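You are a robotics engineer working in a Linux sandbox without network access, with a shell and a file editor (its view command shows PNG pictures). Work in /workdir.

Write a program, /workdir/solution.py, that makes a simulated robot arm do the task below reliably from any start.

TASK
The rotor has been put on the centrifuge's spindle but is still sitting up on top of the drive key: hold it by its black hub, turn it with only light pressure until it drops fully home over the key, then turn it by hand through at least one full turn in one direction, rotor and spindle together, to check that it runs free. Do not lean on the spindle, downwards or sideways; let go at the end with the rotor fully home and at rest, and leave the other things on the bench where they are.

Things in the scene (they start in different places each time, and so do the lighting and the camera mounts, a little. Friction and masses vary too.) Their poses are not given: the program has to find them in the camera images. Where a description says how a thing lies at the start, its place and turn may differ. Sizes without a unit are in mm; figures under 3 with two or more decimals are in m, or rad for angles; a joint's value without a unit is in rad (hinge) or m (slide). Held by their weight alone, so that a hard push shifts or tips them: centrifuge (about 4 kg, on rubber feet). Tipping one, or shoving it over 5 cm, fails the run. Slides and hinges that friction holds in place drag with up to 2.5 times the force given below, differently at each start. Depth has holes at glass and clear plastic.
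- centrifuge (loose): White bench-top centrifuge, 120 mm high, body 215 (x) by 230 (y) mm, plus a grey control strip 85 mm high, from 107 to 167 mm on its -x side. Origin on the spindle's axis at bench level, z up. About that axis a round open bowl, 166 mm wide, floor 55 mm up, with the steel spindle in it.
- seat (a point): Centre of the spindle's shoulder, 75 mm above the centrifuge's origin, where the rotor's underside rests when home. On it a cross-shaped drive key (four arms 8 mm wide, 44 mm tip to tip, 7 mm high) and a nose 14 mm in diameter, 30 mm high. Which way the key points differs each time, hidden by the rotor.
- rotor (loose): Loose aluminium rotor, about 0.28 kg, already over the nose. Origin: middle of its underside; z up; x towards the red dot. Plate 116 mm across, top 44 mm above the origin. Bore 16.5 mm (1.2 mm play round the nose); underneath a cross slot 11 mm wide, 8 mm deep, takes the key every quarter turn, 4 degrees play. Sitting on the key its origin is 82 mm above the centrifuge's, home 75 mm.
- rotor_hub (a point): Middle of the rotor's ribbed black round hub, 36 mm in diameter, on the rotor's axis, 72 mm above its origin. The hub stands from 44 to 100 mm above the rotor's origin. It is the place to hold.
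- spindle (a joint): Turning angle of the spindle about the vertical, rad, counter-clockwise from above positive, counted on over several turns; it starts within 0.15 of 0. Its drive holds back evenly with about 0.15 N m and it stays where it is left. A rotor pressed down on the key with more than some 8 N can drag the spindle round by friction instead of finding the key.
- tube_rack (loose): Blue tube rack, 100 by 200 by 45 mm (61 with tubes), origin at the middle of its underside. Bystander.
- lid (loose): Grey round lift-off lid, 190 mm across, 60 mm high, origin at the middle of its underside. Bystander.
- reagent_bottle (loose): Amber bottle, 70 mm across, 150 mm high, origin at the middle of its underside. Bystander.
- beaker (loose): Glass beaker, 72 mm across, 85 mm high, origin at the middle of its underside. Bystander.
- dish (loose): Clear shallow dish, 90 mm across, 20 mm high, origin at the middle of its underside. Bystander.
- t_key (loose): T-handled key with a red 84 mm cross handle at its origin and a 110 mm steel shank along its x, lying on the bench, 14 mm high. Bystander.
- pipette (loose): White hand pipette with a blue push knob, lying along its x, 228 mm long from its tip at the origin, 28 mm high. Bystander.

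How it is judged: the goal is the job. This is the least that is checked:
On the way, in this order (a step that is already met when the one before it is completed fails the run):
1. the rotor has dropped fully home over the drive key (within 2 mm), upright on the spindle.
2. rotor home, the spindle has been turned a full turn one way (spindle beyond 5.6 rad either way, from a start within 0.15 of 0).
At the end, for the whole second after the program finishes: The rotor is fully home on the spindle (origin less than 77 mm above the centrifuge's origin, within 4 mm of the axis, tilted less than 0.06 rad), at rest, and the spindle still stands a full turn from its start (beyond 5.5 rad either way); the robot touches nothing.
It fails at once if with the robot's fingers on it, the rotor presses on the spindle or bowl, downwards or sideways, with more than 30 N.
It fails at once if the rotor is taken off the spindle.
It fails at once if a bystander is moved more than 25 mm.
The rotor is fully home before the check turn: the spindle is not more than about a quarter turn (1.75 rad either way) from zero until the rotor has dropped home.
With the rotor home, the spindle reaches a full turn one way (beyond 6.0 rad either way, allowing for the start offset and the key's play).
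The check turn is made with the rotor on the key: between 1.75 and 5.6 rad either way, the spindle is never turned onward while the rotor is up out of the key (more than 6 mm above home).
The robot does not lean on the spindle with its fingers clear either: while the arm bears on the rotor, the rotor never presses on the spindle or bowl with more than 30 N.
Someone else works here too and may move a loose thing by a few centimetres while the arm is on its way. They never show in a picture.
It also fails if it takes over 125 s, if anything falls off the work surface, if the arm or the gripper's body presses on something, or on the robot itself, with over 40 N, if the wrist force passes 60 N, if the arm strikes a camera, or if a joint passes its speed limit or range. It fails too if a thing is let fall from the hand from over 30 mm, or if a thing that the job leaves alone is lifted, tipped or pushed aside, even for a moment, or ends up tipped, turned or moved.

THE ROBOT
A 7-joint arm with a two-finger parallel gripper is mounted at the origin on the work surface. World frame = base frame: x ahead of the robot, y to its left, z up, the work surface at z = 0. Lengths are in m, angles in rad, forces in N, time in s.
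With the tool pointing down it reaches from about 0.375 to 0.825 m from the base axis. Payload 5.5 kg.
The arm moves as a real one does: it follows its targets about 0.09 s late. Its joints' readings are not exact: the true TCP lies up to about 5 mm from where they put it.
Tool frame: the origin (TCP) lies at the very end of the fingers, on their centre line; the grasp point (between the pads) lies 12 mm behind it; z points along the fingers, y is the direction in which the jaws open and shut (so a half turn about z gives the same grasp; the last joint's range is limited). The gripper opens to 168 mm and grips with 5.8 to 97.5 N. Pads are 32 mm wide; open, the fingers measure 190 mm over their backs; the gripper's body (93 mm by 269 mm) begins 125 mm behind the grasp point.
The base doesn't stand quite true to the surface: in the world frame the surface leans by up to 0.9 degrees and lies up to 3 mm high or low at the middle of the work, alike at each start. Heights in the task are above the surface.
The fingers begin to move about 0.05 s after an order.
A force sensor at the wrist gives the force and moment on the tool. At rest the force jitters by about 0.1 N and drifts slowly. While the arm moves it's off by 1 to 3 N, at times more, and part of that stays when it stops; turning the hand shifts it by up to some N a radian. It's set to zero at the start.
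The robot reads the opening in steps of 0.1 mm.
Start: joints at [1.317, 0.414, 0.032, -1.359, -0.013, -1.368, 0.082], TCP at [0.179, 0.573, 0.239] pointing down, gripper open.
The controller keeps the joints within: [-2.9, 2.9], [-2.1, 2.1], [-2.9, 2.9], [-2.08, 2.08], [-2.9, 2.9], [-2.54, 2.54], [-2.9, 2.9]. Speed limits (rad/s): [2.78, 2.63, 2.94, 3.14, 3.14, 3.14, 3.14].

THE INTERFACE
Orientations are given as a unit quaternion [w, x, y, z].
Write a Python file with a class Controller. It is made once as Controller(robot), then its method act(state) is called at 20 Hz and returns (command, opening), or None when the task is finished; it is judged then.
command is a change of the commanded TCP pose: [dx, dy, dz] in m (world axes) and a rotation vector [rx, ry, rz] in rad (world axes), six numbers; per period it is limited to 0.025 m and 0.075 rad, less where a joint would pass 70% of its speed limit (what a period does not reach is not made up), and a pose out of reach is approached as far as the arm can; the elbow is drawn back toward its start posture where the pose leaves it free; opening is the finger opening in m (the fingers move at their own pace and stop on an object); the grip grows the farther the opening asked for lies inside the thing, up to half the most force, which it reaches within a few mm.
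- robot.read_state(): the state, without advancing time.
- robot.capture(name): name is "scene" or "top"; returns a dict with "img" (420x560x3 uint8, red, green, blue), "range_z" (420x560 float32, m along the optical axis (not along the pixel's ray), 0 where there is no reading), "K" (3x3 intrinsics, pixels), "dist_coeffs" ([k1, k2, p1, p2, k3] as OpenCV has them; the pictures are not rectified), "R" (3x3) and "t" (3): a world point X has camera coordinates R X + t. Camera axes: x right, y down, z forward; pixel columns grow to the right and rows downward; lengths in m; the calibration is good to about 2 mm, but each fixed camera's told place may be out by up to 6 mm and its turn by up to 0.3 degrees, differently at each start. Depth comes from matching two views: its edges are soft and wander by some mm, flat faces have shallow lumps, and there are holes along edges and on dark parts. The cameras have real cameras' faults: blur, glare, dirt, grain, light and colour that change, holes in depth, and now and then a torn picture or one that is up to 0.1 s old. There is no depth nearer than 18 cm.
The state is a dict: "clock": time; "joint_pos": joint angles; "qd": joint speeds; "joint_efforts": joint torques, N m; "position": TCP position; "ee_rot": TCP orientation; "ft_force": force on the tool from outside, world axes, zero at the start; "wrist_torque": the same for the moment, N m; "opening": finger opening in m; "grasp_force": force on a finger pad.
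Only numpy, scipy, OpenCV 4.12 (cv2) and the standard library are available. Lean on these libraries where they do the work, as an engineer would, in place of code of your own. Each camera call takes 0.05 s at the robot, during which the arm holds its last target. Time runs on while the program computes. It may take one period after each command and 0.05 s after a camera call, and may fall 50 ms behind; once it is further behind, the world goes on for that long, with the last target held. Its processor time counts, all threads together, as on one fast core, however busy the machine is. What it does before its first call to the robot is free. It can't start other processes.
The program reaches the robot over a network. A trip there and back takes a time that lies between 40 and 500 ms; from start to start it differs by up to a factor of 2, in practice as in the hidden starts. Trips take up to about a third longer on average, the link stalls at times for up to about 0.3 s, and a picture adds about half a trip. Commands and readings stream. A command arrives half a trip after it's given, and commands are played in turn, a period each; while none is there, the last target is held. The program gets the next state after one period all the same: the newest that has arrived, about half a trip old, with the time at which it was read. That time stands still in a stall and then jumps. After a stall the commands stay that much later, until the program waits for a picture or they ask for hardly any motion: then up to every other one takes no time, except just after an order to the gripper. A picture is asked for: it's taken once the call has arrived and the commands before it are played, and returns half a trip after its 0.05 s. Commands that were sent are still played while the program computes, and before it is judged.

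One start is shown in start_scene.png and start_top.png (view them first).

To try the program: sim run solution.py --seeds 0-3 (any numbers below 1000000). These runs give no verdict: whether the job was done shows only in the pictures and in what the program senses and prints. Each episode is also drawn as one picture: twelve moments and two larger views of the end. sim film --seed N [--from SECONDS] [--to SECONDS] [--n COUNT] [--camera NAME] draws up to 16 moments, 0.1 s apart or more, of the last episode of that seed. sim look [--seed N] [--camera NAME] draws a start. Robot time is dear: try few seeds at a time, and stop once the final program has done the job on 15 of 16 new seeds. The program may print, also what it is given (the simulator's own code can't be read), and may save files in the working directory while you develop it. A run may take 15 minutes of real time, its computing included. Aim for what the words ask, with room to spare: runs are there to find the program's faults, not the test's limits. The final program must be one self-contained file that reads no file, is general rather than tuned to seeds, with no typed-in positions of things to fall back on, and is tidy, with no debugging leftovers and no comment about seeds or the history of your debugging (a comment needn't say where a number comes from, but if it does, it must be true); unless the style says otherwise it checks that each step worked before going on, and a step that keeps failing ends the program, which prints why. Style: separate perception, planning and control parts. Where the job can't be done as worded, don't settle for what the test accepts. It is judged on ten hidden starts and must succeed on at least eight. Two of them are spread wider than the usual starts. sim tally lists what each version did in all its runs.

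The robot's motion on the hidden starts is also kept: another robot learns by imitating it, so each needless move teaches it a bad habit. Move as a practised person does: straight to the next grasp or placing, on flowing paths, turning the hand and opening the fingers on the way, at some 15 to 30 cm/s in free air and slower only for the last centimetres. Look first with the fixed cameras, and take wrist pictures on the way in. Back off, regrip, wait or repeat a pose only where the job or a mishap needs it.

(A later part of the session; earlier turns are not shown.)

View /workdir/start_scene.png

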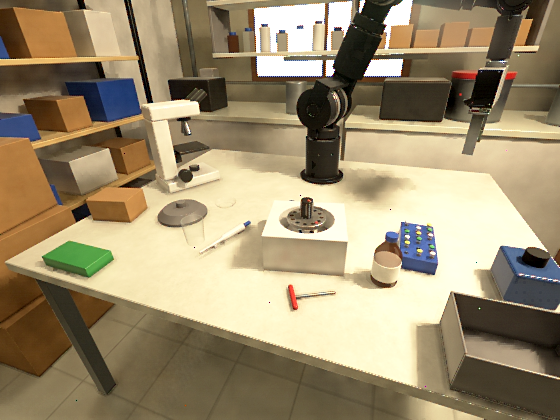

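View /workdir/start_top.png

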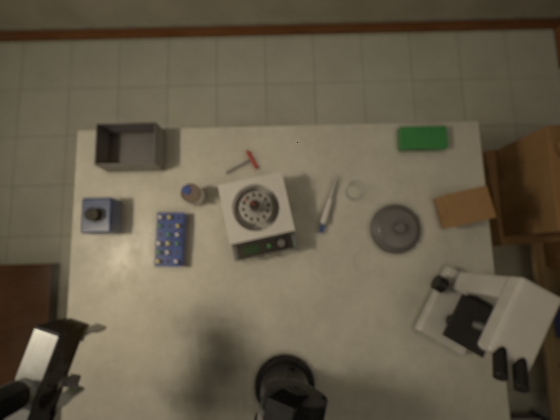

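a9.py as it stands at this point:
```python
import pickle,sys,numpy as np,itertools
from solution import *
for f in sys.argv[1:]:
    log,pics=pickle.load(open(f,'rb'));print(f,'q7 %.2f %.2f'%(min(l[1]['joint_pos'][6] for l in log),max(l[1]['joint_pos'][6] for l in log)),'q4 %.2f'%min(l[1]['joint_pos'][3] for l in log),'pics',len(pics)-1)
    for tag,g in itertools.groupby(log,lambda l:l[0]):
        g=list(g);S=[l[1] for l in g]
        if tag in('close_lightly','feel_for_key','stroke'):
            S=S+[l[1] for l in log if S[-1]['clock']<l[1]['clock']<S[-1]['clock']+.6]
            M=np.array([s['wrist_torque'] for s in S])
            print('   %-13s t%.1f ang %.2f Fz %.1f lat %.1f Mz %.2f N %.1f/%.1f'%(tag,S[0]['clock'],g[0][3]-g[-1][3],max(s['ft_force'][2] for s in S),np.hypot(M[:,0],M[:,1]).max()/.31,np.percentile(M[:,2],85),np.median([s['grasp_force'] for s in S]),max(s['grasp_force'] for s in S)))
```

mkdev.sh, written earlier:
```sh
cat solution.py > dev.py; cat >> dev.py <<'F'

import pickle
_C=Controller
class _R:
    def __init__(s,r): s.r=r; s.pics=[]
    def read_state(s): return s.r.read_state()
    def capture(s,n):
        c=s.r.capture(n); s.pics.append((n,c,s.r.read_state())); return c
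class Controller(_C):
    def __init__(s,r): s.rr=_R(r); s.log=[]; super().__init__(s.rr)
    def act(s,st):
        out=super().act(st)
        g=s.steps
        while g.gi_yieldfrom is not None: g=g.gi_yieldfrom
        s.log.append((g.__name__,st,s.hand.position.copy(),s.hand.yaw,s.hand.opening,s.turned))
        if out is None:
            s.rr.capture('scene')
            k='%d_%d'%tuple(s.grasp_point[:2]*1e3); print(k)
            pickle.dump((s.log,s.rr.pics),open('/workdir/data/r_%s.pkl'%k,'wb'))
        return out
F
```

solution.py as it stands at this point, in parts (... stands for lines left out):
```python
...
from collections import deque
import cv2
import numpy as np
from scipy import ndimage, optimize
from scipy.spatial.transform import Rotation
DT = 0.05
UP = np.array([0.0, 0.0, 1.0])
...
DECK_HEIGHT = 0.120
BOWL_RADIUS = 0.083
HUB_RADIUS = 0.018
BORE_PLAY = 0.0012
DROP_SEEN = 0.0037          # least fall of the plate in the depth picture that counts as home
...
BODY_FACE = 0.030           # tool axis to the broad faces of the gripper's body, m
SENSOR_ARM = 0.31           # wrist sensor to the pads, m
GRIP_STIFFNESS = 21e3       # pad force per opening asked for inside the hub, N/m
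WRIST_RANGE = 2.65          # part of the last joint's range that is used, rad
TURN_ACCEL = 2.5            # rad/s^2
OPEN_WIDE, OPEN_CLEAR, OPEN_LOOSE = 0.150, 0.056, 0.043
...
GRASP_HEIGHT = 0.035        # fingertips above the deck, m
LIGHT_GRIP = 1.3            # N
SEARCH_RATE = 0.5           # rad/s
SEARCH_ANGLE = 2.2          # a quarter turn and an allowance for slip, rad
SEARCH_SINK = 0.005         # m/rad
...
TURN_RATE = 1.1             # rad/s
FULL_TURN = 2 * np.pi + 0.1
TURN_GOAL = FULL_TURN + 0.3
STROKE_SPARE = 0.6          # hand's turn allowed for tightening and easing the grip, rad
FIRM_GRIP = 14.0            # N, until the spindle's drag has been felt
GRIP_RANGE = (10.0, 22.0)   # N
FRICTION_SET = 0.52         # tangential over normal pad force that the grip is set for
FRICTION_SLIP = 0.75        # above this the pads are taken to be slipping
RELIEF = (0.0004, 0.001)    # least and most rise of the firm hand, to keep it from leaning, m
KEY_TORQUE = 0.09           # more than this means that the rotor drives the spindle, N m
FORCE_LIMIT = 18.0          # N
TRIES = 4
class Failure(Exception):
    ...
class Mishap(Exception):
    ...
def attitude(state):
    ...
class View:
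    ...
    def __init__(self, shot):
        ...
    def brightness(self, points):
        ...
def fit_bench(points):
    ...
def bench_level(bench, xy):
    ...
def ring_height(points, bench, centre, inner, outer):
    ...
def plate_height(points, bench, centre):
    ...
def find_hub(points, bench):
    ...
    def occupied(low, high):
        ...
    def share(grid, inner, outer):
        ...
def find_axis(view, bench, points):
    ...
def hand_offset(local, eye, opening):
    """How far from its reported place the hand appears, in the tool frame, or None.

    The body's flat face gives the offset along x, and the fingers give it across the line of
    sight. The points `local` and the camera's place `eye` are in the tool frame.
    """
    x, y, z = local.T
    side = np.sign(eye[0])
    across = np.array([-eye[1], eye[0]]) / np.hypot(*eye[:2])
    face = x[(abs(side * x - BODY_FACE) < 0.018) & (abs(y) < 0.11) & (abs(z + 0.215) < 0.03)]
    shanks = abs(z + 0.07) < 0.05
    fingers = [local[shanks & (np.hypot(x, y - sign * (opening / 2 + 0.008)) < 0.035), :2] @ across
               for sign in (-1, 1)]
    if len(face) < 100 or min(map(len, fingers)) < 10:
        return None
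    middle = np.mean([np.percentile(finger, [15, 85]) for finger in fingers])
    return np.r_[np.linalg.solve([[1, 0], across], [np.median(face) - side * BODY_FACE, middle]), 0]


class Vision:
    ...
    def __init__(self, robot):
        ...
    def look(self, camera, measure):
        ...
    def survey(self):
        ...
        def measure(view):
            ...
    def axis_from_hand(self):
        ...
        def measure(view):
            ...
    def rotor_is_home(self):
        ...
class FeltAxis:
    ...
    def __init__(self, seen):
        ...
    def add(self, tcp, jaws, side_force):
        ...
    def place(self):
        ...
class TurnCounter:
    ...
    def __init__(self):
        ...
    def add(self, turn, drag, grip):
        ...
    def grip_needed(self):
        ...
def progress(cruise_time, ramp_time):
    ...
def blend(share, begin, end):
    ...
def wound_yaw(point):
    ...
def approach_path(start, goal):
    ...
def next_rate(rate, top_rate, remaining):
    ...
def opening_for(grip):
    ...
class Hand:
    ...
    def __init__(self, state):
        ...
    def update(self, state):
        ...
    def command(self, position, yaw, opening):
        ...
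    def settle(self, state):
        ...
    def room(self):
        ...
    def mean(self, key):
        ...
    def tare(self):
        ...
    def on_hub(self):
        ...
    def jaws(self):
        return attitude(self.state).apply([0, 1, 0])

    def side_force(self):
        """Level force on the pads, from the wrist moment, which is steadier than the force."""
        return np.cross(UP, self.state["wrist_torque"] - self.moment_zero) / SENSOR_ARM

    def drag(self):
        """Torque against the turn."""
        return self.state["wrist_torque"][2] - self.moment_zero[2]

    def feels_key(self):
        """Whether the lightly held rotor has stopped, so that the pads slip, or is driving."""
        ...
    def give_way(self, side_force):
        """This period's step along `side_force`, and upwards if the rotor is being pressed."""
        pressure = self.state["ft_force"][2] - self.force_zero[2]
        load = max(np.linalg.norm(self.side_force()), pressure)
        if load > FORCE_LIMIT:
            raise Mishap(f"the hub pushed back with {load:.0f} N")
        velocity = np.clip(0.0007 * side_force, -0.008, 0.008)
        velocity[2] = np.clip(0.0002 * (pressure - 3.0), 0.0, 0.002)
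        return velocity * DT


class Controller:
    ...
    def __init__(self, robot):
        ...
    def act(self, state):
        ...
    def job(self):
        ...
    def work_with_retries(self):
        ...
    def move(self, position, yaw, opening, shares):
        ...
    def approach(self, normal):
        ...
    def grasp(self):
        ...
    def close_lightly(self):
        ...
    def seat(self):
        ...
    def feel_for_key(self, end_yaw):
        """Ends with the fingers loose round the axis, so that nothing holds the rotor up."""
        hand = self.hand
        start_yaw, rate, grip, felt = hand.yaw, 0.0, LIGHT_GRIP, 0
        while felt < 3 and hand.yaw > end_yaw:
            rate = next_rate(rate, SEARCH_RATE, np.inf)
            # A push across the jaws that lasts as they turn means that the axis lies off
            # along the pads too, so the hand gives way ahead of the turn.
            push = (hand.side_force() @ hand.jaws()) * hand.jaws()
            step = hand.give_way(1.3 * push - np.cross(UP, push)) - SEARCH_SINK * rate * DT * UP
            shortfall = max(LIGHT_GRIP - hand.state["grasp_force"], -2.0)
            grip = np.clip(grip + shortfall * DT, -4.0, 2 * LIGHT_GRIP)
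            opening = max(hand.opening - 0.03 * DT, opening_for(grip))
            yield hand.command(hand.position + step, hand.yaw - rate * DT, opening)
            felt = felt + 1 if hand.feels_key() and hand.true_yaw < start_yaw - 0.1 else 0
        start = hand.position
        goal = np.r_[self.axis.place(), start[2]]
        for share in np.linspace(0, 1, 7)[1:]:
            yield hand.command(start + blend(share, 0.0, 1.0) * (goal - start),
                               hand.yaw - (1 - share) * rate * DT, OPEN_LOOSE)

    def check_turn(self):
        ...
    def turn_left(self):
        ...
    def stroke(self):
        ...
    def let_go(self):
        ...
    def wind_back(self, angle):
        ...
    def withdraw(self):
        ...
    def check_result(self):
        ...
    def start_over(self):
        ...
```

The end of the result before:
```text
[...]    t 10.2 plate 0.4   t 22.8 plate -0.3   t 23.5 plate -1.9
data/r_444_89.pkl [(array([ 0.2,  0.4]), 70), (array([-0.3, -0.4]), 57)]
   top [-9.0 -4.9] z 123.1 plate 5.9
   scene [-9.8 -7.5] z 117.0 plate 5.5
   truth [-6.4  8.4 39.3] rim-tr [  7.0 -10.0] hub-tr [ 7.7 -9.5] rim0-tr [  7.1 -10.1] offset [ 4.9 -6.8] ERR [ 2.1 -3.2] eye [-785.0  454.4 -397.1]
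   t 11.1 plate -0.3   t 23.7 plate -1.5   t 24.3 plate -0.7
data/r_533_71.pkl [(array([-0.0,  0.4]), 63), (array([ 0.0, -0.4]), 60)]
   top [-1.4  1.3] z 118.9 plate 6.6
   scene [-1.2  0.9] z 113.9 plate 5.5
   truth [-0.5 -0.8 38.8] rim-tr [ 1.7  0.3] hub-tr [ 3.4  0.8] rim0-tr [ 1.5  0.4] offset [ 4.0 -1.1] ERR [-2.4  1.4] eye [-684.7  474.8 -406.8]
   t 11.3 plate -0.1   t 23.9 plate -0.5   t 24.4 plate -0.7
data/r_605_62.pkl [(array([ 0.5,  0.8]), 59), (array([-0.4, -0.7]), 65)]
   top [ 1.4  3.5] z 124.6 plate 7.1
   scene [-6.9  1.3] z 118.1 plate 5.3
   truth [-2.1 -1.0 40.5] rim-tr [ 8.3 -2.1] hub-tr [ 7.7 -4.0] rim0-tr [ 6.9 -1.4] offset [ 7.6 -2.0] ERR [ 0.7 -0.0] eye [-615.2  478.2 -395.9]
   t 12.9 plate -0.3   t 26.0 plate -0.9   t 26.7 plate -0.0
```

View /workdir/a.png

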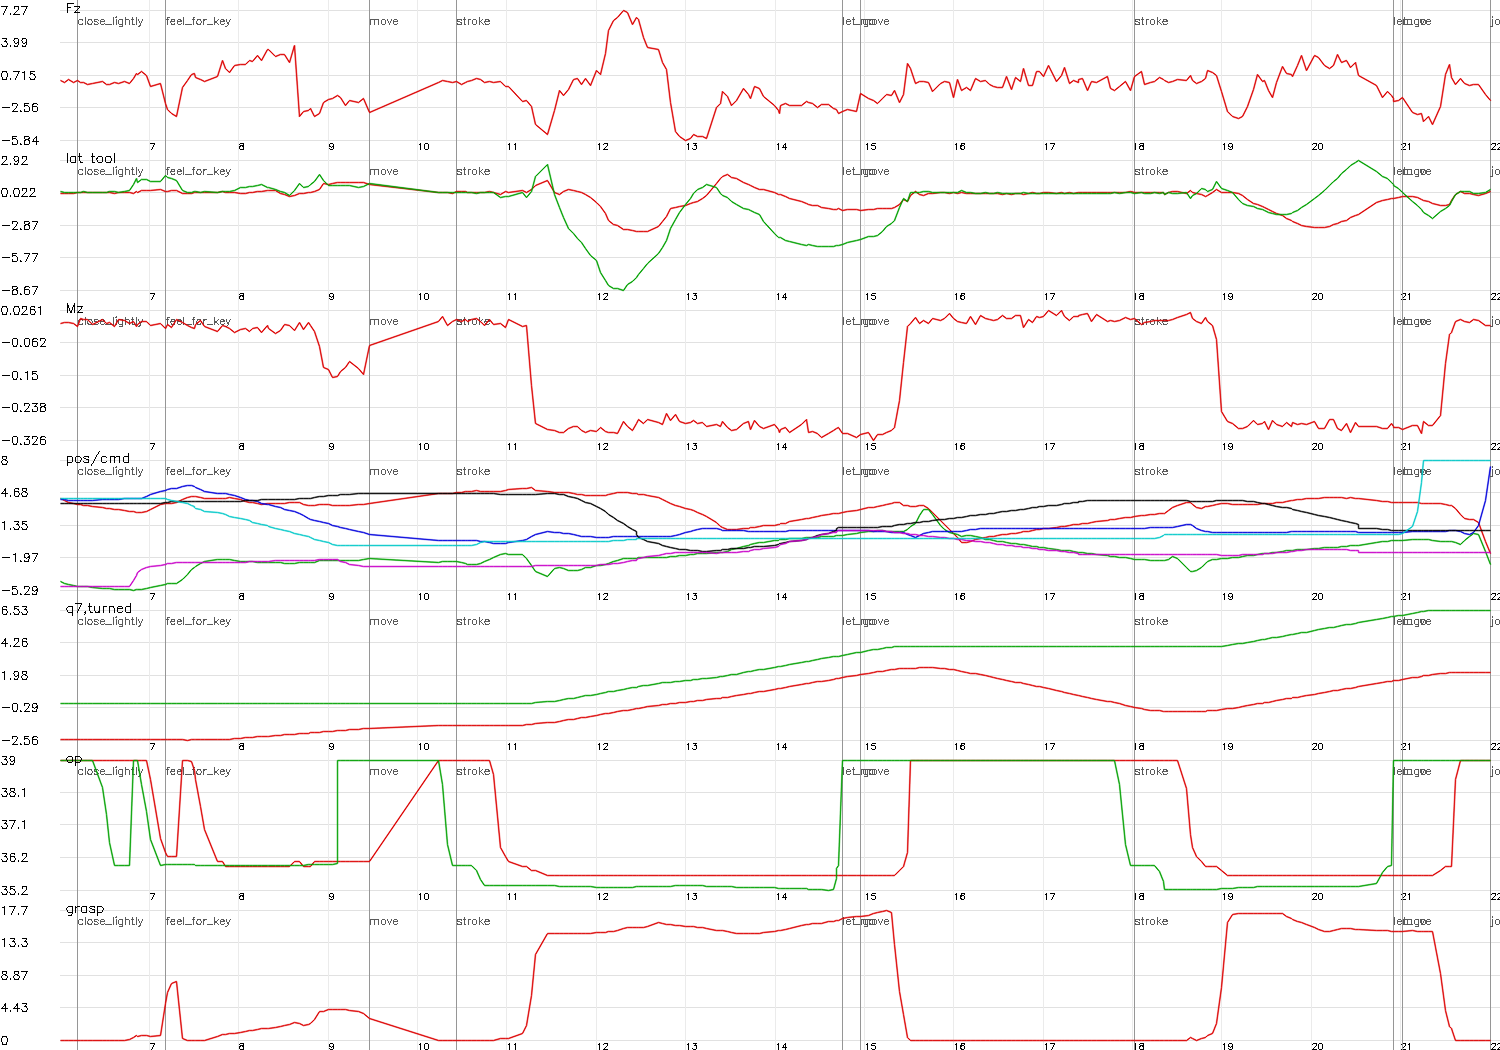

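```bash
cd /workdir; python3 - <<'E'
s=open('solution.py').read()
def rep(a,b):
    global s
    assert s.count(a)==1,a
    s=s.replace(a,b)
rep("shanks = abs(z + 0.07) < 0.05","shanks = abs(z + 0.075) < 0.045")
rep('''            step = hand.give_way(1.3 * push - np.cross(UP, push)) - SEARCH_SINK * rate * DT * UP
''','''            sink = SEARCH_SINK * rate * DT * (1 - blend(hand.pressure(), 3.0, 5.0))
            step = hand.give_way(1.3 * push - np.cross(UP, push)) - sink * UP
''')
rep('''        pressure = self.state["ft_force"][2] - self.force_zero[2]
        load = max(np.linalg.norm(self.side_force()), pressure)
''','''        load = max(np.linalg.norm(self.side_force()), self.pressure())
''')
rep("(pressure - 3.0)","(self.pressure() - 3.0)")
rep('''    def drag(self):''','''    def pressure(self):
        """Force with which the hand presses the rotor down."""
        return self.state["ft_force"][2] - self.force_zero[2]

    def drag(self):''')
open('solution.py','w').write(s)
E
mv data/r_* old/; sh mkdev.sh; cp dev.py inj.py; cat >> inj.py <<'E'
_s=Vision.survey
def sv(self):
    a,n=_s(self); k=(a[0]*1e5)%(2*np.pi); d=.045*np.array([np.cos(k),np.sin(k),0]); print('inject',d); return a+d,n
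Vision.survey=sv
_seat=_C.seat
def seat(self):
    global SEARCH_ANGLE
    SEARCH_ANGLE=2.2 if hasattr(self,'once') else .2
    self.once=1
    yield from _seat(self)
_C.seat=seat
E
sim run inj.py --seeds 14-16; python3 a9.py data/r_*; python3 a6.py data/r_*
```

View /workdir/c.png

```bash
cd /workdir; awk 'length>100' solution.py; sed -n '/^class Hand/,$p' solution.py
```

```text
seed 14: ran (32.22 s, 0.27 s of it while the program computed)
  peaks (forces smoothed over 0.04 s; joint_speed as a share of its limit): {'wrist_N': 6.29, 'joint_speed': 0.42}
  printed:
    inject [-0.03387138  0.0296265   0.        ]
    Mishap: the rotor did not drop over the key.
    Done: the rotor is home and was turned 6.61 rad.
    629_99
seed 15: ran (36.88 s, 0.32 s of it while the program computed)
  peaks (forces smoothed over 0.04 s; joint_speed as a share of its limit): {'wrist_N': 6.81, 'joint_speed': 0.43}
  printed:
    inject [0.03920184 0.0220956  0.        ]
    Mishap: the hub is not where it was seen.
    Mishap: the rotor did not drop over the key.
    Done: the rotor is home and was turned 6.59 rad.
    543_44
seed 16: ran (32.71 s, 0.25 s of it while the program computed)
  peaks (forces smoothed over 0.04 s; joint_speed as a share of its limit): {'wrist_N': 5.5, 'joint_speed': 0.42}
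  printed:
    inject [ 0.02206344 -0.03921995  0.        ]
    Mishap: the rotor did not drop over the key.
    Done: the rotor is home and was turned 6.61 rad.
    560_-17
seed 14 drawn, picture: /workdir/pics/film_30_14.png
seed 15 drawn, picture: /workdir/pics/film_30_15.png
seed 16 drawn, picture: /workdir/pics/film_30_16.png
3 run
data/r_543_44.pkl q7 -2.61 2.45 q4 -1.70 pics 8
   close_lightly t10.9 ang 0.00 Fz 2.2 lat 1.1 Mz 0.01 N 0.0/0.9
   feel_for_key  t12.2 ang 0.27 Fz 2.2 lat 1.1 Mz 0.02 N 0.8/0.9
   close_lightly t17.6 ang 0.00 Fz 1.3 lat 1.0 Mz 0.01 N 0.0/0.8
   feel_for_key  t18.7 ang 1.19 Fz 3.1 lat 1.9 Mz 0.19 N 1.1/5.6
   stroke        t22.4 ang 4.02 Fz 1.6 lat 5.6 Mz 0.20 N 9.7/14.8
   stroke        t29.7 ang 2.97 Fz 5.6 lat 5.2 Mz 0.20 N 10.0/10.9
data/r_560_-17.pkl q7 -2.57 2.44 q4 -1.67 pics 7
   close_lightly t7.1 ang 0.00 Fz 4.7 lat 3.1 Mz 0.02 N 0.0/2.6
   feel_for_key  t8.2 ang 0.27 Fz 4.7 lat 3.1 Mz 0.03 N 2.3/2.6
   close_lightly t13.5 ang 0.00 Fz 2.5 lat 3.0 Mz 0.02 N 0.0/4.9
   feel_for_key  t14.4 ang 1.22 Fz 3.5 lat 3.0 Mz 0.18 N 1.6/6.9
   stroke        t18.2 ang 3.98 Fz 3.8 lat 6.0 Mz 0.29 N 14.7/16.2
   stroke        t25.6 ang 3.08 Fz 3.9 lat 3.5 Mz 0.27 N 14.4/15.5
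data/r_629_99.pkl q7 -2.61 2.46 q4 -1.47 pics 7
   close_lightly t6.5 ang 0.00 Fz 0.3 lat 0.6 Mz 0.01 N 0.2/1.0
   feel_for_key  t7.6 ang 0.27 Fz 1.9 lat 0.7 Mz 0.02 N 0.8/1.0
   close_lightly t12.9 ang 0.00 Fz 1.2 lat 0.6 Mz 0.01 N 0.0/0.8
   feel_for_key  t14.0 ang 1.29 Fz 3.5 lat 2.1 Mz 0.09 N 1.4/5.0
   stroke        t17.9 ang 3.90 Fz -0.1 lat 5.6 Mz 0.20 N 10.3/14.6
   stroke        t25.0 ang 3.10 Fz 5.2 lat 5.0 Mz 0.20 N 10.2/10.7
data/r_543_44.pkl [(array([ 0.3,  0.7]), 71), (array([-0.2, -0.7]), 52)]
   top [-3.4  1.1] z 123.1 plate 7.4
   scene [-5.0 -0.3] z 115.4 plate 6.7
   truth [ 25.4 -33.4  40.7] rim-tr [ 5.3 -3.1] hub-tr [ 6.5 -1.3] rim0-tr [ 4.6 -2.1] offset [ 4.0 -2.1] ERR [ 1.4 -1.0] eye [-631.4  447.0 -382.7]
   truth [-0.9  0.8 38.9] rim-tr [ 3.6 -2.2] hub-tr [ 6.9 -1.1] rim0-tr [ 4.5 -2.3] offset [ 4.7 -2.5] ERR [-1.1  0.3] eye [-641.3  502.2 -384.3]
   t 13.7 plate 7.3   truth [ 1.6 -0.6 39.4] rim-tr [ 4.0 -2.4] hub-tr [ 7.8 -5.0] rim0-tr [ 4.5 -2.3] offset [ 4.3 -2.4] ERR [-0.3 -0.1] eye [-639.0  500.7 -384.2]
   t 22.2 plate 0.8   t 34.6 plate 0.7   t 35.4 plate 0.6
data/r_560_-17.pkl [(array([ 0.4,  0.7]), 73), (array([-0.5, -0.7]), 54)]
   top [-6.6 -5.1] z 118.1 plate 6.7
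   scene [-0.7  3.9] z 114.5 plate 5.6
   truth [ 38.1  22.2  38.6] rim-tr [ 3.8  0.9] hub-tr [ 2.3  4.1] rim0-tr [ 2.7  2.9] offset [ 1.9  3.2] ERR [ 1.9 -2.3] eye [-462.9  696.7 -386.9]
   t 9.7 plate 6.8   truth [-2.2  2.3 37.6] rim-tr [ 3.0  2.3] hub-tr [ 1.4  1.8] rim0-tr [ 2.5  3.0] offset [ 1.2  6.0] ERR [ 1.8 -3.7] eye [-545.2  642.1 -389.8]
   t 17.9 plate -0.5   t 30.5 plate -0.8   t 31.2 plate -0.1
data/r_629_99.pkl [(array([ 0.2,  0.6]), 72), (array([-0.2, -0.7]), 53)]
   top [-4.0  3.9] z 122.4 plate 4.6
   scene [ 2.1  2.2] z 121.0 plate 6.4
   truth [-41.6 -23.0  37.6] rim-tr [-1.3  2.2] hub-tr [-1.2  1.4] rim0-tr [-1.5  2.7] offset [-2.4  1.4] ERR [ 1.0  0.8] eye [-689.5  328.4 -386.8]
   t 9.1 plate 5.6   truth [-0.8 -0.9 36.5] rim-tr [-0.9  2.3] hub-tr [ 1.9  0.9] rim0-tr [-1.3  2.8] offset [-1.6  3.0] ERR [ 0.7 -0.7] eye [-625.9  388.5 -388.7]
   t 17.6 plate -1.2   t 30.1 plate -0.9   t 30.8 plate -0.3
```

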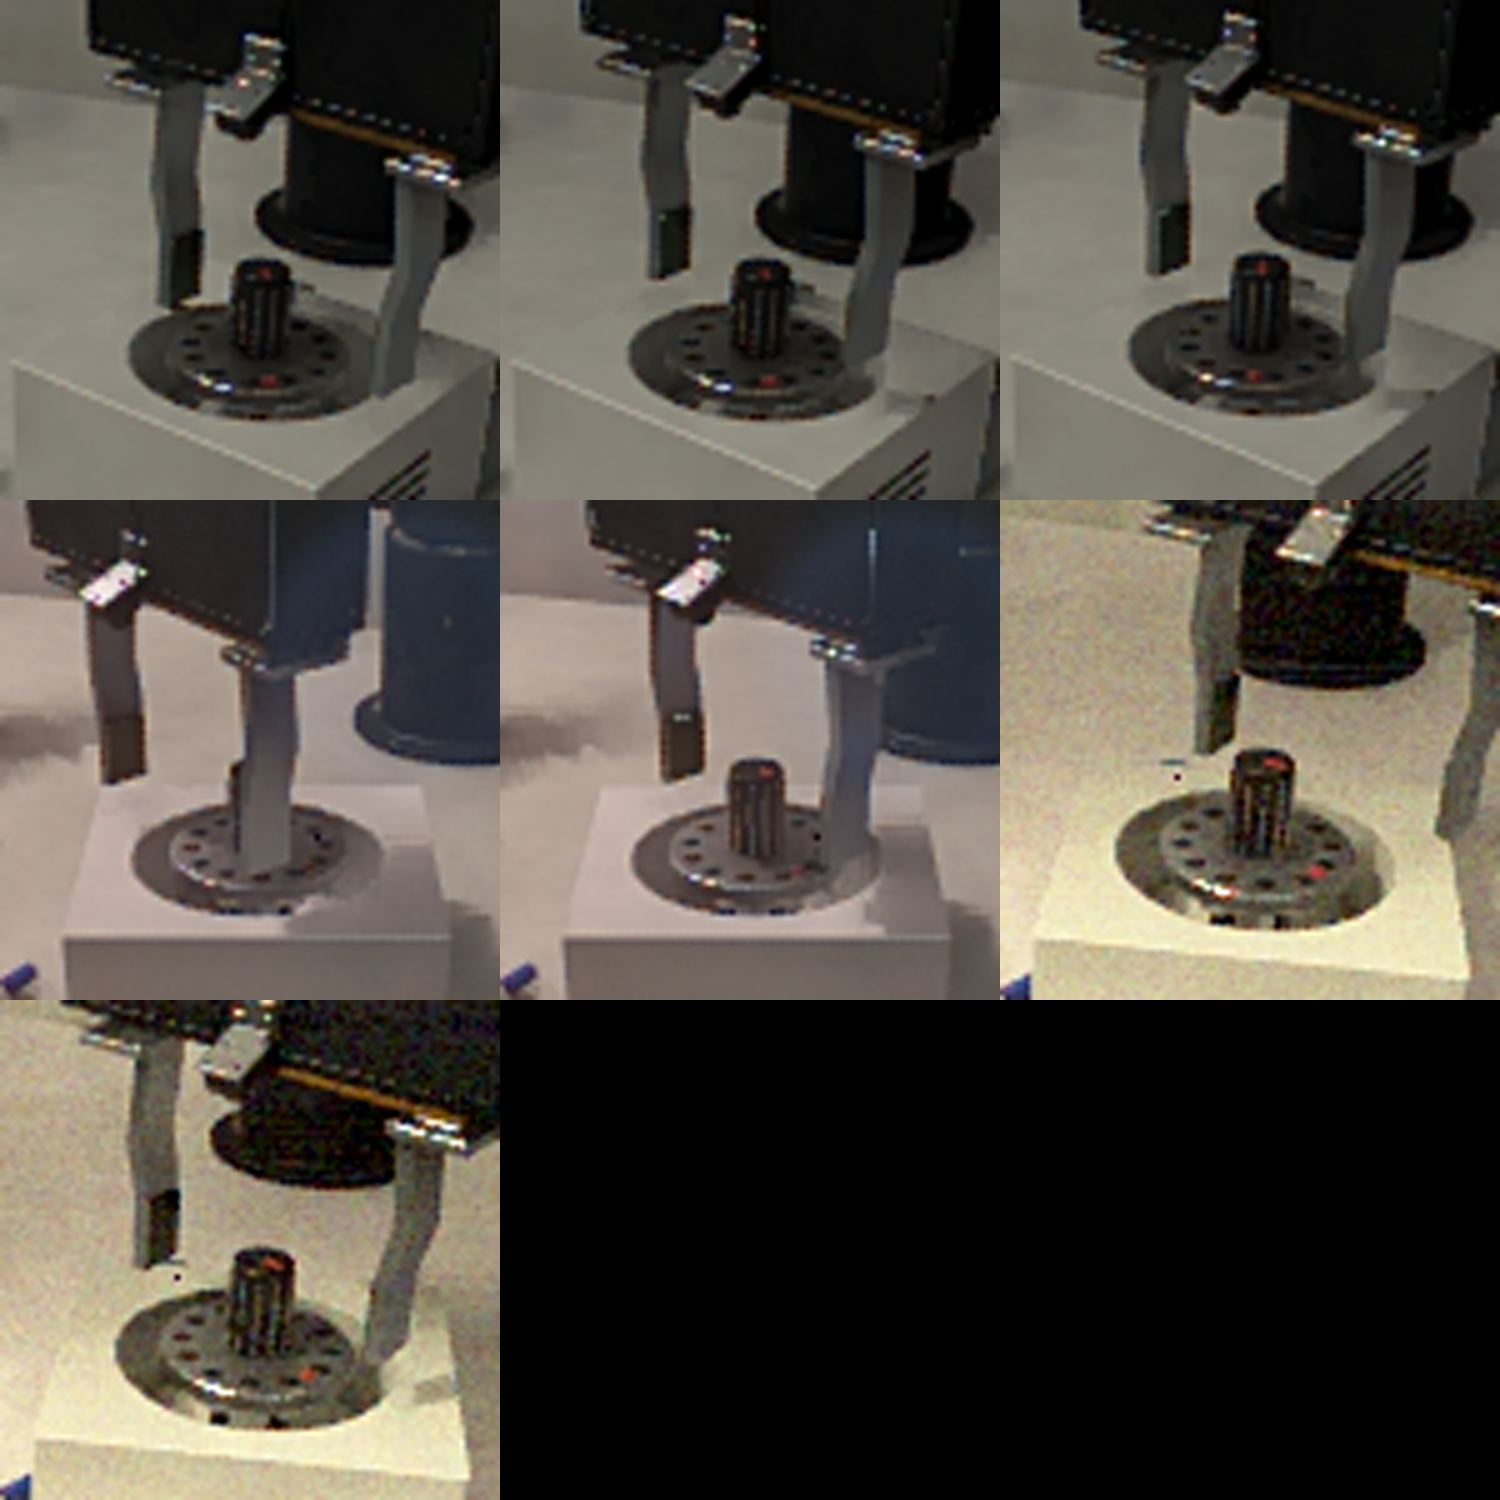

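```text
class Hand:
    """Keeps the commanded pose, and reads the loads on the hub from the sensors."""

    def __init__(self, state):
        self.state = state
        self.recent = deque([state], maxlen=5)
        self.position, self.rotation = np.array(state["position"]), attitude(state)
        self.yaw = self.true_yaw = np.arctan2(*self.rotation.apply([1, 0, 0])[1::-1])
        self.opening = state["opening"]
        self.normal = UP
        self.last_yaw = None
        self.force_zero, self.moment_zero = np.zeros(3), np.zeros(3)

    def update(self, state):
        """Take in a state; returns the clockwise turn since the last, or None if it is not new."""
        if state["clock"] <= self.state["clock"]:
            return None
        turn = -(attitude(state) * attitude(self.state).inv()).as_rotvec()[2]
        self.true_yaw -= turn
        self.state = state
        self.recent.append(state)
        return turn

    def command(self, position, yaw, opening):
        rotation = (Rotation.from_rotvec(np.cross(UP, self.normal))
                    * Rotation.from_euler("xz", [np.pi, yaw]))
        change = np.r_[position - self.position, (rotation * self.rotation.inv()).as_rotvec()]
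        self.position, self.rotation, self.yaw, self.opening = position, rotation, yaw, opening
        return change, opening

    def settle(self, state):
        """With the arm at rest: make up for any move that fell short, and note the wrist's room."""
        if np.linalg.norm(state["position"] - self.position) > 0.006:
            self.position, self.rotation = np.array(state["position"]), attitude(state)
        self.last_yaw = self.yaw - (WRIST_RANGE - state["joint_pos"][6])

    def room(self):
        """How far the hand can still be turned clockwise."""
        return self.yaw - self.last_yaw

    def mean(self, key):
        return np.mean([state[key] for state in self.recent], axis=0)

    def tare(self):
        self.force_zero, self.moment_zero = self.mean("ft_force"), self.mean("wrist_torque")

    def on_hub(self):
        return self.state["grasp_force"] > 0.4 and self.state["opening"] < 2 * HUB_RADIUS + 0.0005

    def jaws(self):
        return attitude(self.state).apply([0, 1, 0])

    def side_force(self):
        """Level force on the pads, from the wrist moment, which is steadier than the force."""
        return np.cross(UP, self.state["wrist_torque"] - self.moment_zero) / SENSOR_ARM

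    def pressure(self):
        """Force with which the hand presses the rotor down."""
        return self.state["ft_force"][2] - self.force_zero[2]

    def drag(self):
        """Torque against the turn."""
        return self.state["wrist_torque"][2] - self.moment_zero[2]

    def feels_key(self):
        """Whether the lightly held rotor has stopped, so that the pads slip, or is driving."""
        drag = (self.mean("wrist_torque") - self.moment_zero)[2]
        slip_torque = FRICTION_SLIP * 2 * HUB_RADIUS * self.mean("grasp_force")
        return drag > np.clip(slip_torque, 0.03, KEY_TORQUE)

    def give_way(self, side_force):
        """This period's step along `side_force`, and upwards if the rotor is being pressed."""
        load = max(np.linalg.norm(self.side_force()), self.pressure())
        if load > FORCE_LIMIT:
            raise Mishap(f"the hub pushed back with {load:.0f} N")
        velocity = np.clip(0.0007 * side_force, -0.008, 0.008)
        velocity[2] = np.clip(0.0002 * (self.pressure() - 3.0), 0.0, 0.002)
        return velocity * DT


class Controller:
    """Runs the job as a generator that yields one command a period."""

    def __init__(self, robot):
        self.robot = robot
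        self.vision = Vision(robot)
        self.hand = Hand(robot.read_state())
        self.grasp_point = None
        self.axis = None
        self.counter = None     # there once the rotor is home
        self.steps = self.job()

    def act(self, state):
        hand = self.hand
        turn = hand.update(state)
        if turn is not None and self.axis and hand.on_hub():
            self.axis.add(state["position"], hand.jaws(), hand.side_force())
            if self.counter:
                self.counter.add(turn, hand.drag(), state["grasp_force"])
        return next(self.steps, None)

    def job(self):
        try:
            axis, normal = self.vision.survey()
            self.grasp_point = axis + GRASP_HEIGHT * UP
            yield from self.approach(normal)
            yield from self.work_with_retries()
            print(f"Done: the rotor is home and was turned {self.counter.angle:.2f} rad.")
        except Failure as reason:
            print(f"Stopped: {reason}.")
            if self.grasp_point is not None:
                yield from self.let_go()
                yield from self.withdraw()

    def work_with_retries(self):
        for attempt in range(TRIES):
            try:
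                if attempt:
                    yield from self.start_over()
                yield from self.grasp()
                if not self.counter:
                    yield from self.seat()
                yield from self.check_turn()
                yield from self.withdraw()
                self.check_result()
                return
            except Mishap as reason:
                print(f"Mishap: {reason}.")
        raise Failure(f"{TRIES} grasps in a row ended in a mishap")

    def move(self, position, yaw, opening, shares):
        hand = self.hand
        p0, yaw0, opening0 = hand.position, hand.yaw, hand.opening
        for share in shares:
            yield hand.command(p0 + share * (position - p0), yaw0 + share * (yaw - yaw0),
                               opening0 + share * (opening - opening0))

    def approach(self, normal):
        """Come down round the hub with the fingers wide, in case it has been moved meanwhile."""
        hand = self.hand
        yaw0, opening0 = hand.yaw, hand.opening
        yaw = wound_yaw(self.grasp_point)
        for share, point in zip(*approach_path(hand.position, self.grasp_point)):
            hand.normal = UP + share * (normal - UP)
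            yield hand.command(point, yaw0 + share * (yaw - yaw0),
                               opening0 + share * (OPEN_WIDE - opening0))

    def grasp(self):
        """Centre the hand on the hub and close until the pads just hold it."""
        hand = self.hand
        seen = self.vision.axis_from_hand()
        hand.settle(self.robot.read_state())
        self.axis = FeltAxis(seen)
        self.grasp_point = np.r_[seen, self.grasp_point[2]]
        start, wide = hand.position, hand.opening
        for share in np.linspace(0, 1, 25)[1:]:
            point = start + blend(share, 0.0, 0.6) * (self.grasp_point - start)
            yield hand.command(point, hand.yaw, wide + share * (OPEN_LOOSE - wide))
        hand.tare()
        yield from self.close_lightly()

    def close_lightly(self):
        """If one pad touches early, the opening at that moment tells how far to step aside."""
        hand = self.hand
        aside, touched, opening = np.zeros(3), False, hand.opening
        for _ in range(60):
            push = hand.side_force() @ hand.jaws()
            if not touched and abs(push) > 0.3:
                touched = True
                gap = hand.state["opening"] / 2 - HUB_RADIUS
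                if gap > 0.008:
                    raise Mishap("the hub is not where it was seen")
                aside = np.sign(push) * max(gap - BORE_PLAY / 2, 0.0) * hand.jaws()
                if gap > 2 * BORE_PLAY:     # ease off, or the rotor would be clamped askew
                    opening = hand.state["opening"]
            step, aside = 0.3 * aside, 0.7 * aside
            opening = max(opening - 0.016 * DT, opening_for(LIGHT_GRIP))
            yield hand.command(hand.position + step + hand.give_way(hand.side_force()),
                               hand.yaw, opening)
            if hand.on_hub() and opening < 2 * HUB_RADIUS:
                return
        raise Mishap("the fingers did not close on the hub")

    def seat(self):
        """Turn lightly until the key stops the rotor, and see that it has dropped home."""
        hand = self.hand
        end_yaw = hand.yaw - SEARCH_ANGLE
        while hand.yaw > end_yaw:
            yield from self.feel_for_key(end_yaw)
            if self.vision.rotor_is_home():
                self.counter = TurnCounter()
                return
        raise Mishap("the rotor did not drop over the key")

    def feel_for_key(self, end_yaw):
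        """Ends with the fingers loose round the axis, so that nothing holds the rotor up."""
        hand = self.hand
        start_yaw, rate, grip, felt = hand.yaw, 0.0, LIGHT_GRIP, 0
        while felt < 3 and hand.yaw > end_yaw:
            rate = next_rate(rate, SEARCH_RATE, np.inf)
            # A push across the jaws that lasts as they turn means that the axis lies off
            # along the pads too, so the hand gives way ahead of the turn.
            push = (hand.side_force() @ hand.jaws()) * hand.jaws()
            sink = SEARCH_SINK * rate * DT * (1 - blend(hand.pressure(), 3.0, 5.0))
            step = hand.give_way(1.3 * push - np.cross(UP, push)) - sink * UP
            shortfall = max(LIGHT_GRIP - hand.state["grasp_force"], -2.0)
            grip = np.clip(grip + shortfall * DT, -4.0, 2 * LIGHT_GRIP)
            opening = max(hand.opening - 0.03 * DT, opening_for(grip))
            yield hand.command(hand.position + step, hand.yaw - rate * DT, opening)
            felt = felt + 1 if hand.feels_key() and hand.true_yaw < start_yaw - 0.1 else 0
        start = hand.position
        goal = np.r_[self.axis.place(), start[2]]
        for share in np.linspace(0, 1, 7)[1:]:
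            yield hand.command(start + blend(share, 0.0, 1.0) * (goal - start),
                               hand.yaw - (1 - share) * rate * DT, OPEN_LOOSE)

    def check_turn(self):
        """Turn rotor and spindle in strokes until the measured turn is complete."""
        for _ in range(TRIES):
            yield from self.stroke()
            if self.turn_left() < 0.1:
                return
            yield from self.wind_back(min(self.turn_left() + STROKE_SPARE, 2 * WRIST_RANGE))
        raise Failure(f"the spindle turned only {self.counter.angle:.2f} rad in {TRIES} strokes")

    def turn_left(self):
        """What is left of the check turn once the commands under way have been played."""
        return TURN_GOAL - self.counter.angle - (self.hand.true_yaw - self.hand.yaw)

    def stroke(self):
        """One clockwise stroke, slower while the hub pushes back. The arm shifts a little when
        the turning stops, so the grip is firm only while it lasts."""
        hand = self.hand
        start_yaw, level, counted, rate = hand.yaw, hand.position[2], self.counter.angle, 0.0
        yield from self.move(hand.position, hand.yaw, opening_for(LIGHT_GRIP), progress(0.15, 0.15))
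        while (remaining := min(self.turn_left(), hand.room())) > 0.005:
            side = hand.side_force()
            rate = next_rate(rate, TURN_RATE * 5.0 / max(np.linalg.norm(side), 5.0), remaining)
            firmness = blend(start_yaw - hand.yaw, 0.05, 0.18) * blend(remaining, 0.02, 0.12)
            grip = LIGHT_GRIP + firmness * (self.counter.grip_needed() - LIGHT_GRIP)
            position = hand.position + hand.give_way(side)
            position[2] = np.clip(position[2], level + firmness * RELIEF[0], level + RELIEF[1])
            yield hand.command(position, hand.yaw - min(rate * DT, remaining), opening_for(grip))
            if start_yaw - hand.true_yaw > 1.2 and self.counter.angle - counted < 0.1:
                self.counter = None
                raise Mishap("the rotor does not drive the spindle")
        yield from self.let_go()

    def let_go(self):
        hand = self.hand
        for _ in range(3):
            yield hand.command(hand.position, hand.yaw, max(hand.opening, OPEN_CLEAR))

    def wind_back(self, angle):
        """Turn the loose hand back round the hub, centring it on the axis as felt."""
        goal = np.r_[self.axis.place(), self.hand.position[2]]
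        yield from self.move(goal, self.hand.yaw + angle, OPEN_LOOSE, progress(angle / 1.4, 0.5))

    def withdraw(self):
        hand = self.hand
        clear = np.r_[hand.position[:2], self.grasp_point[2] + 0.08]
        yield from self.move(clear, hand.yaw, hand.opening, progress(0.45, 0.5))

    def check_result(self):
        if not self.vision.rotor_is_home():
            self.counter = None
            raise Mishap("the rotor is not home after the check turn")
        if self.counter.angle < FULL_TURN:
            raise Mishap(f"the check turn came to only {self.counter.angle:.2f} rad")

    def start_over(self):
        """Let go and return to the pose from which the hub is measured and grasped."""
        yield from self.let_go()
        yaw = wound_yaw(self.grasp_point)
        shares = progress(max(abs(yaw - self.hand.yaw) / 1.4, 1.2), 0.5)
        yield from self.move(self.grasp_point, yaw, OPEN_WIDE, shares)
```

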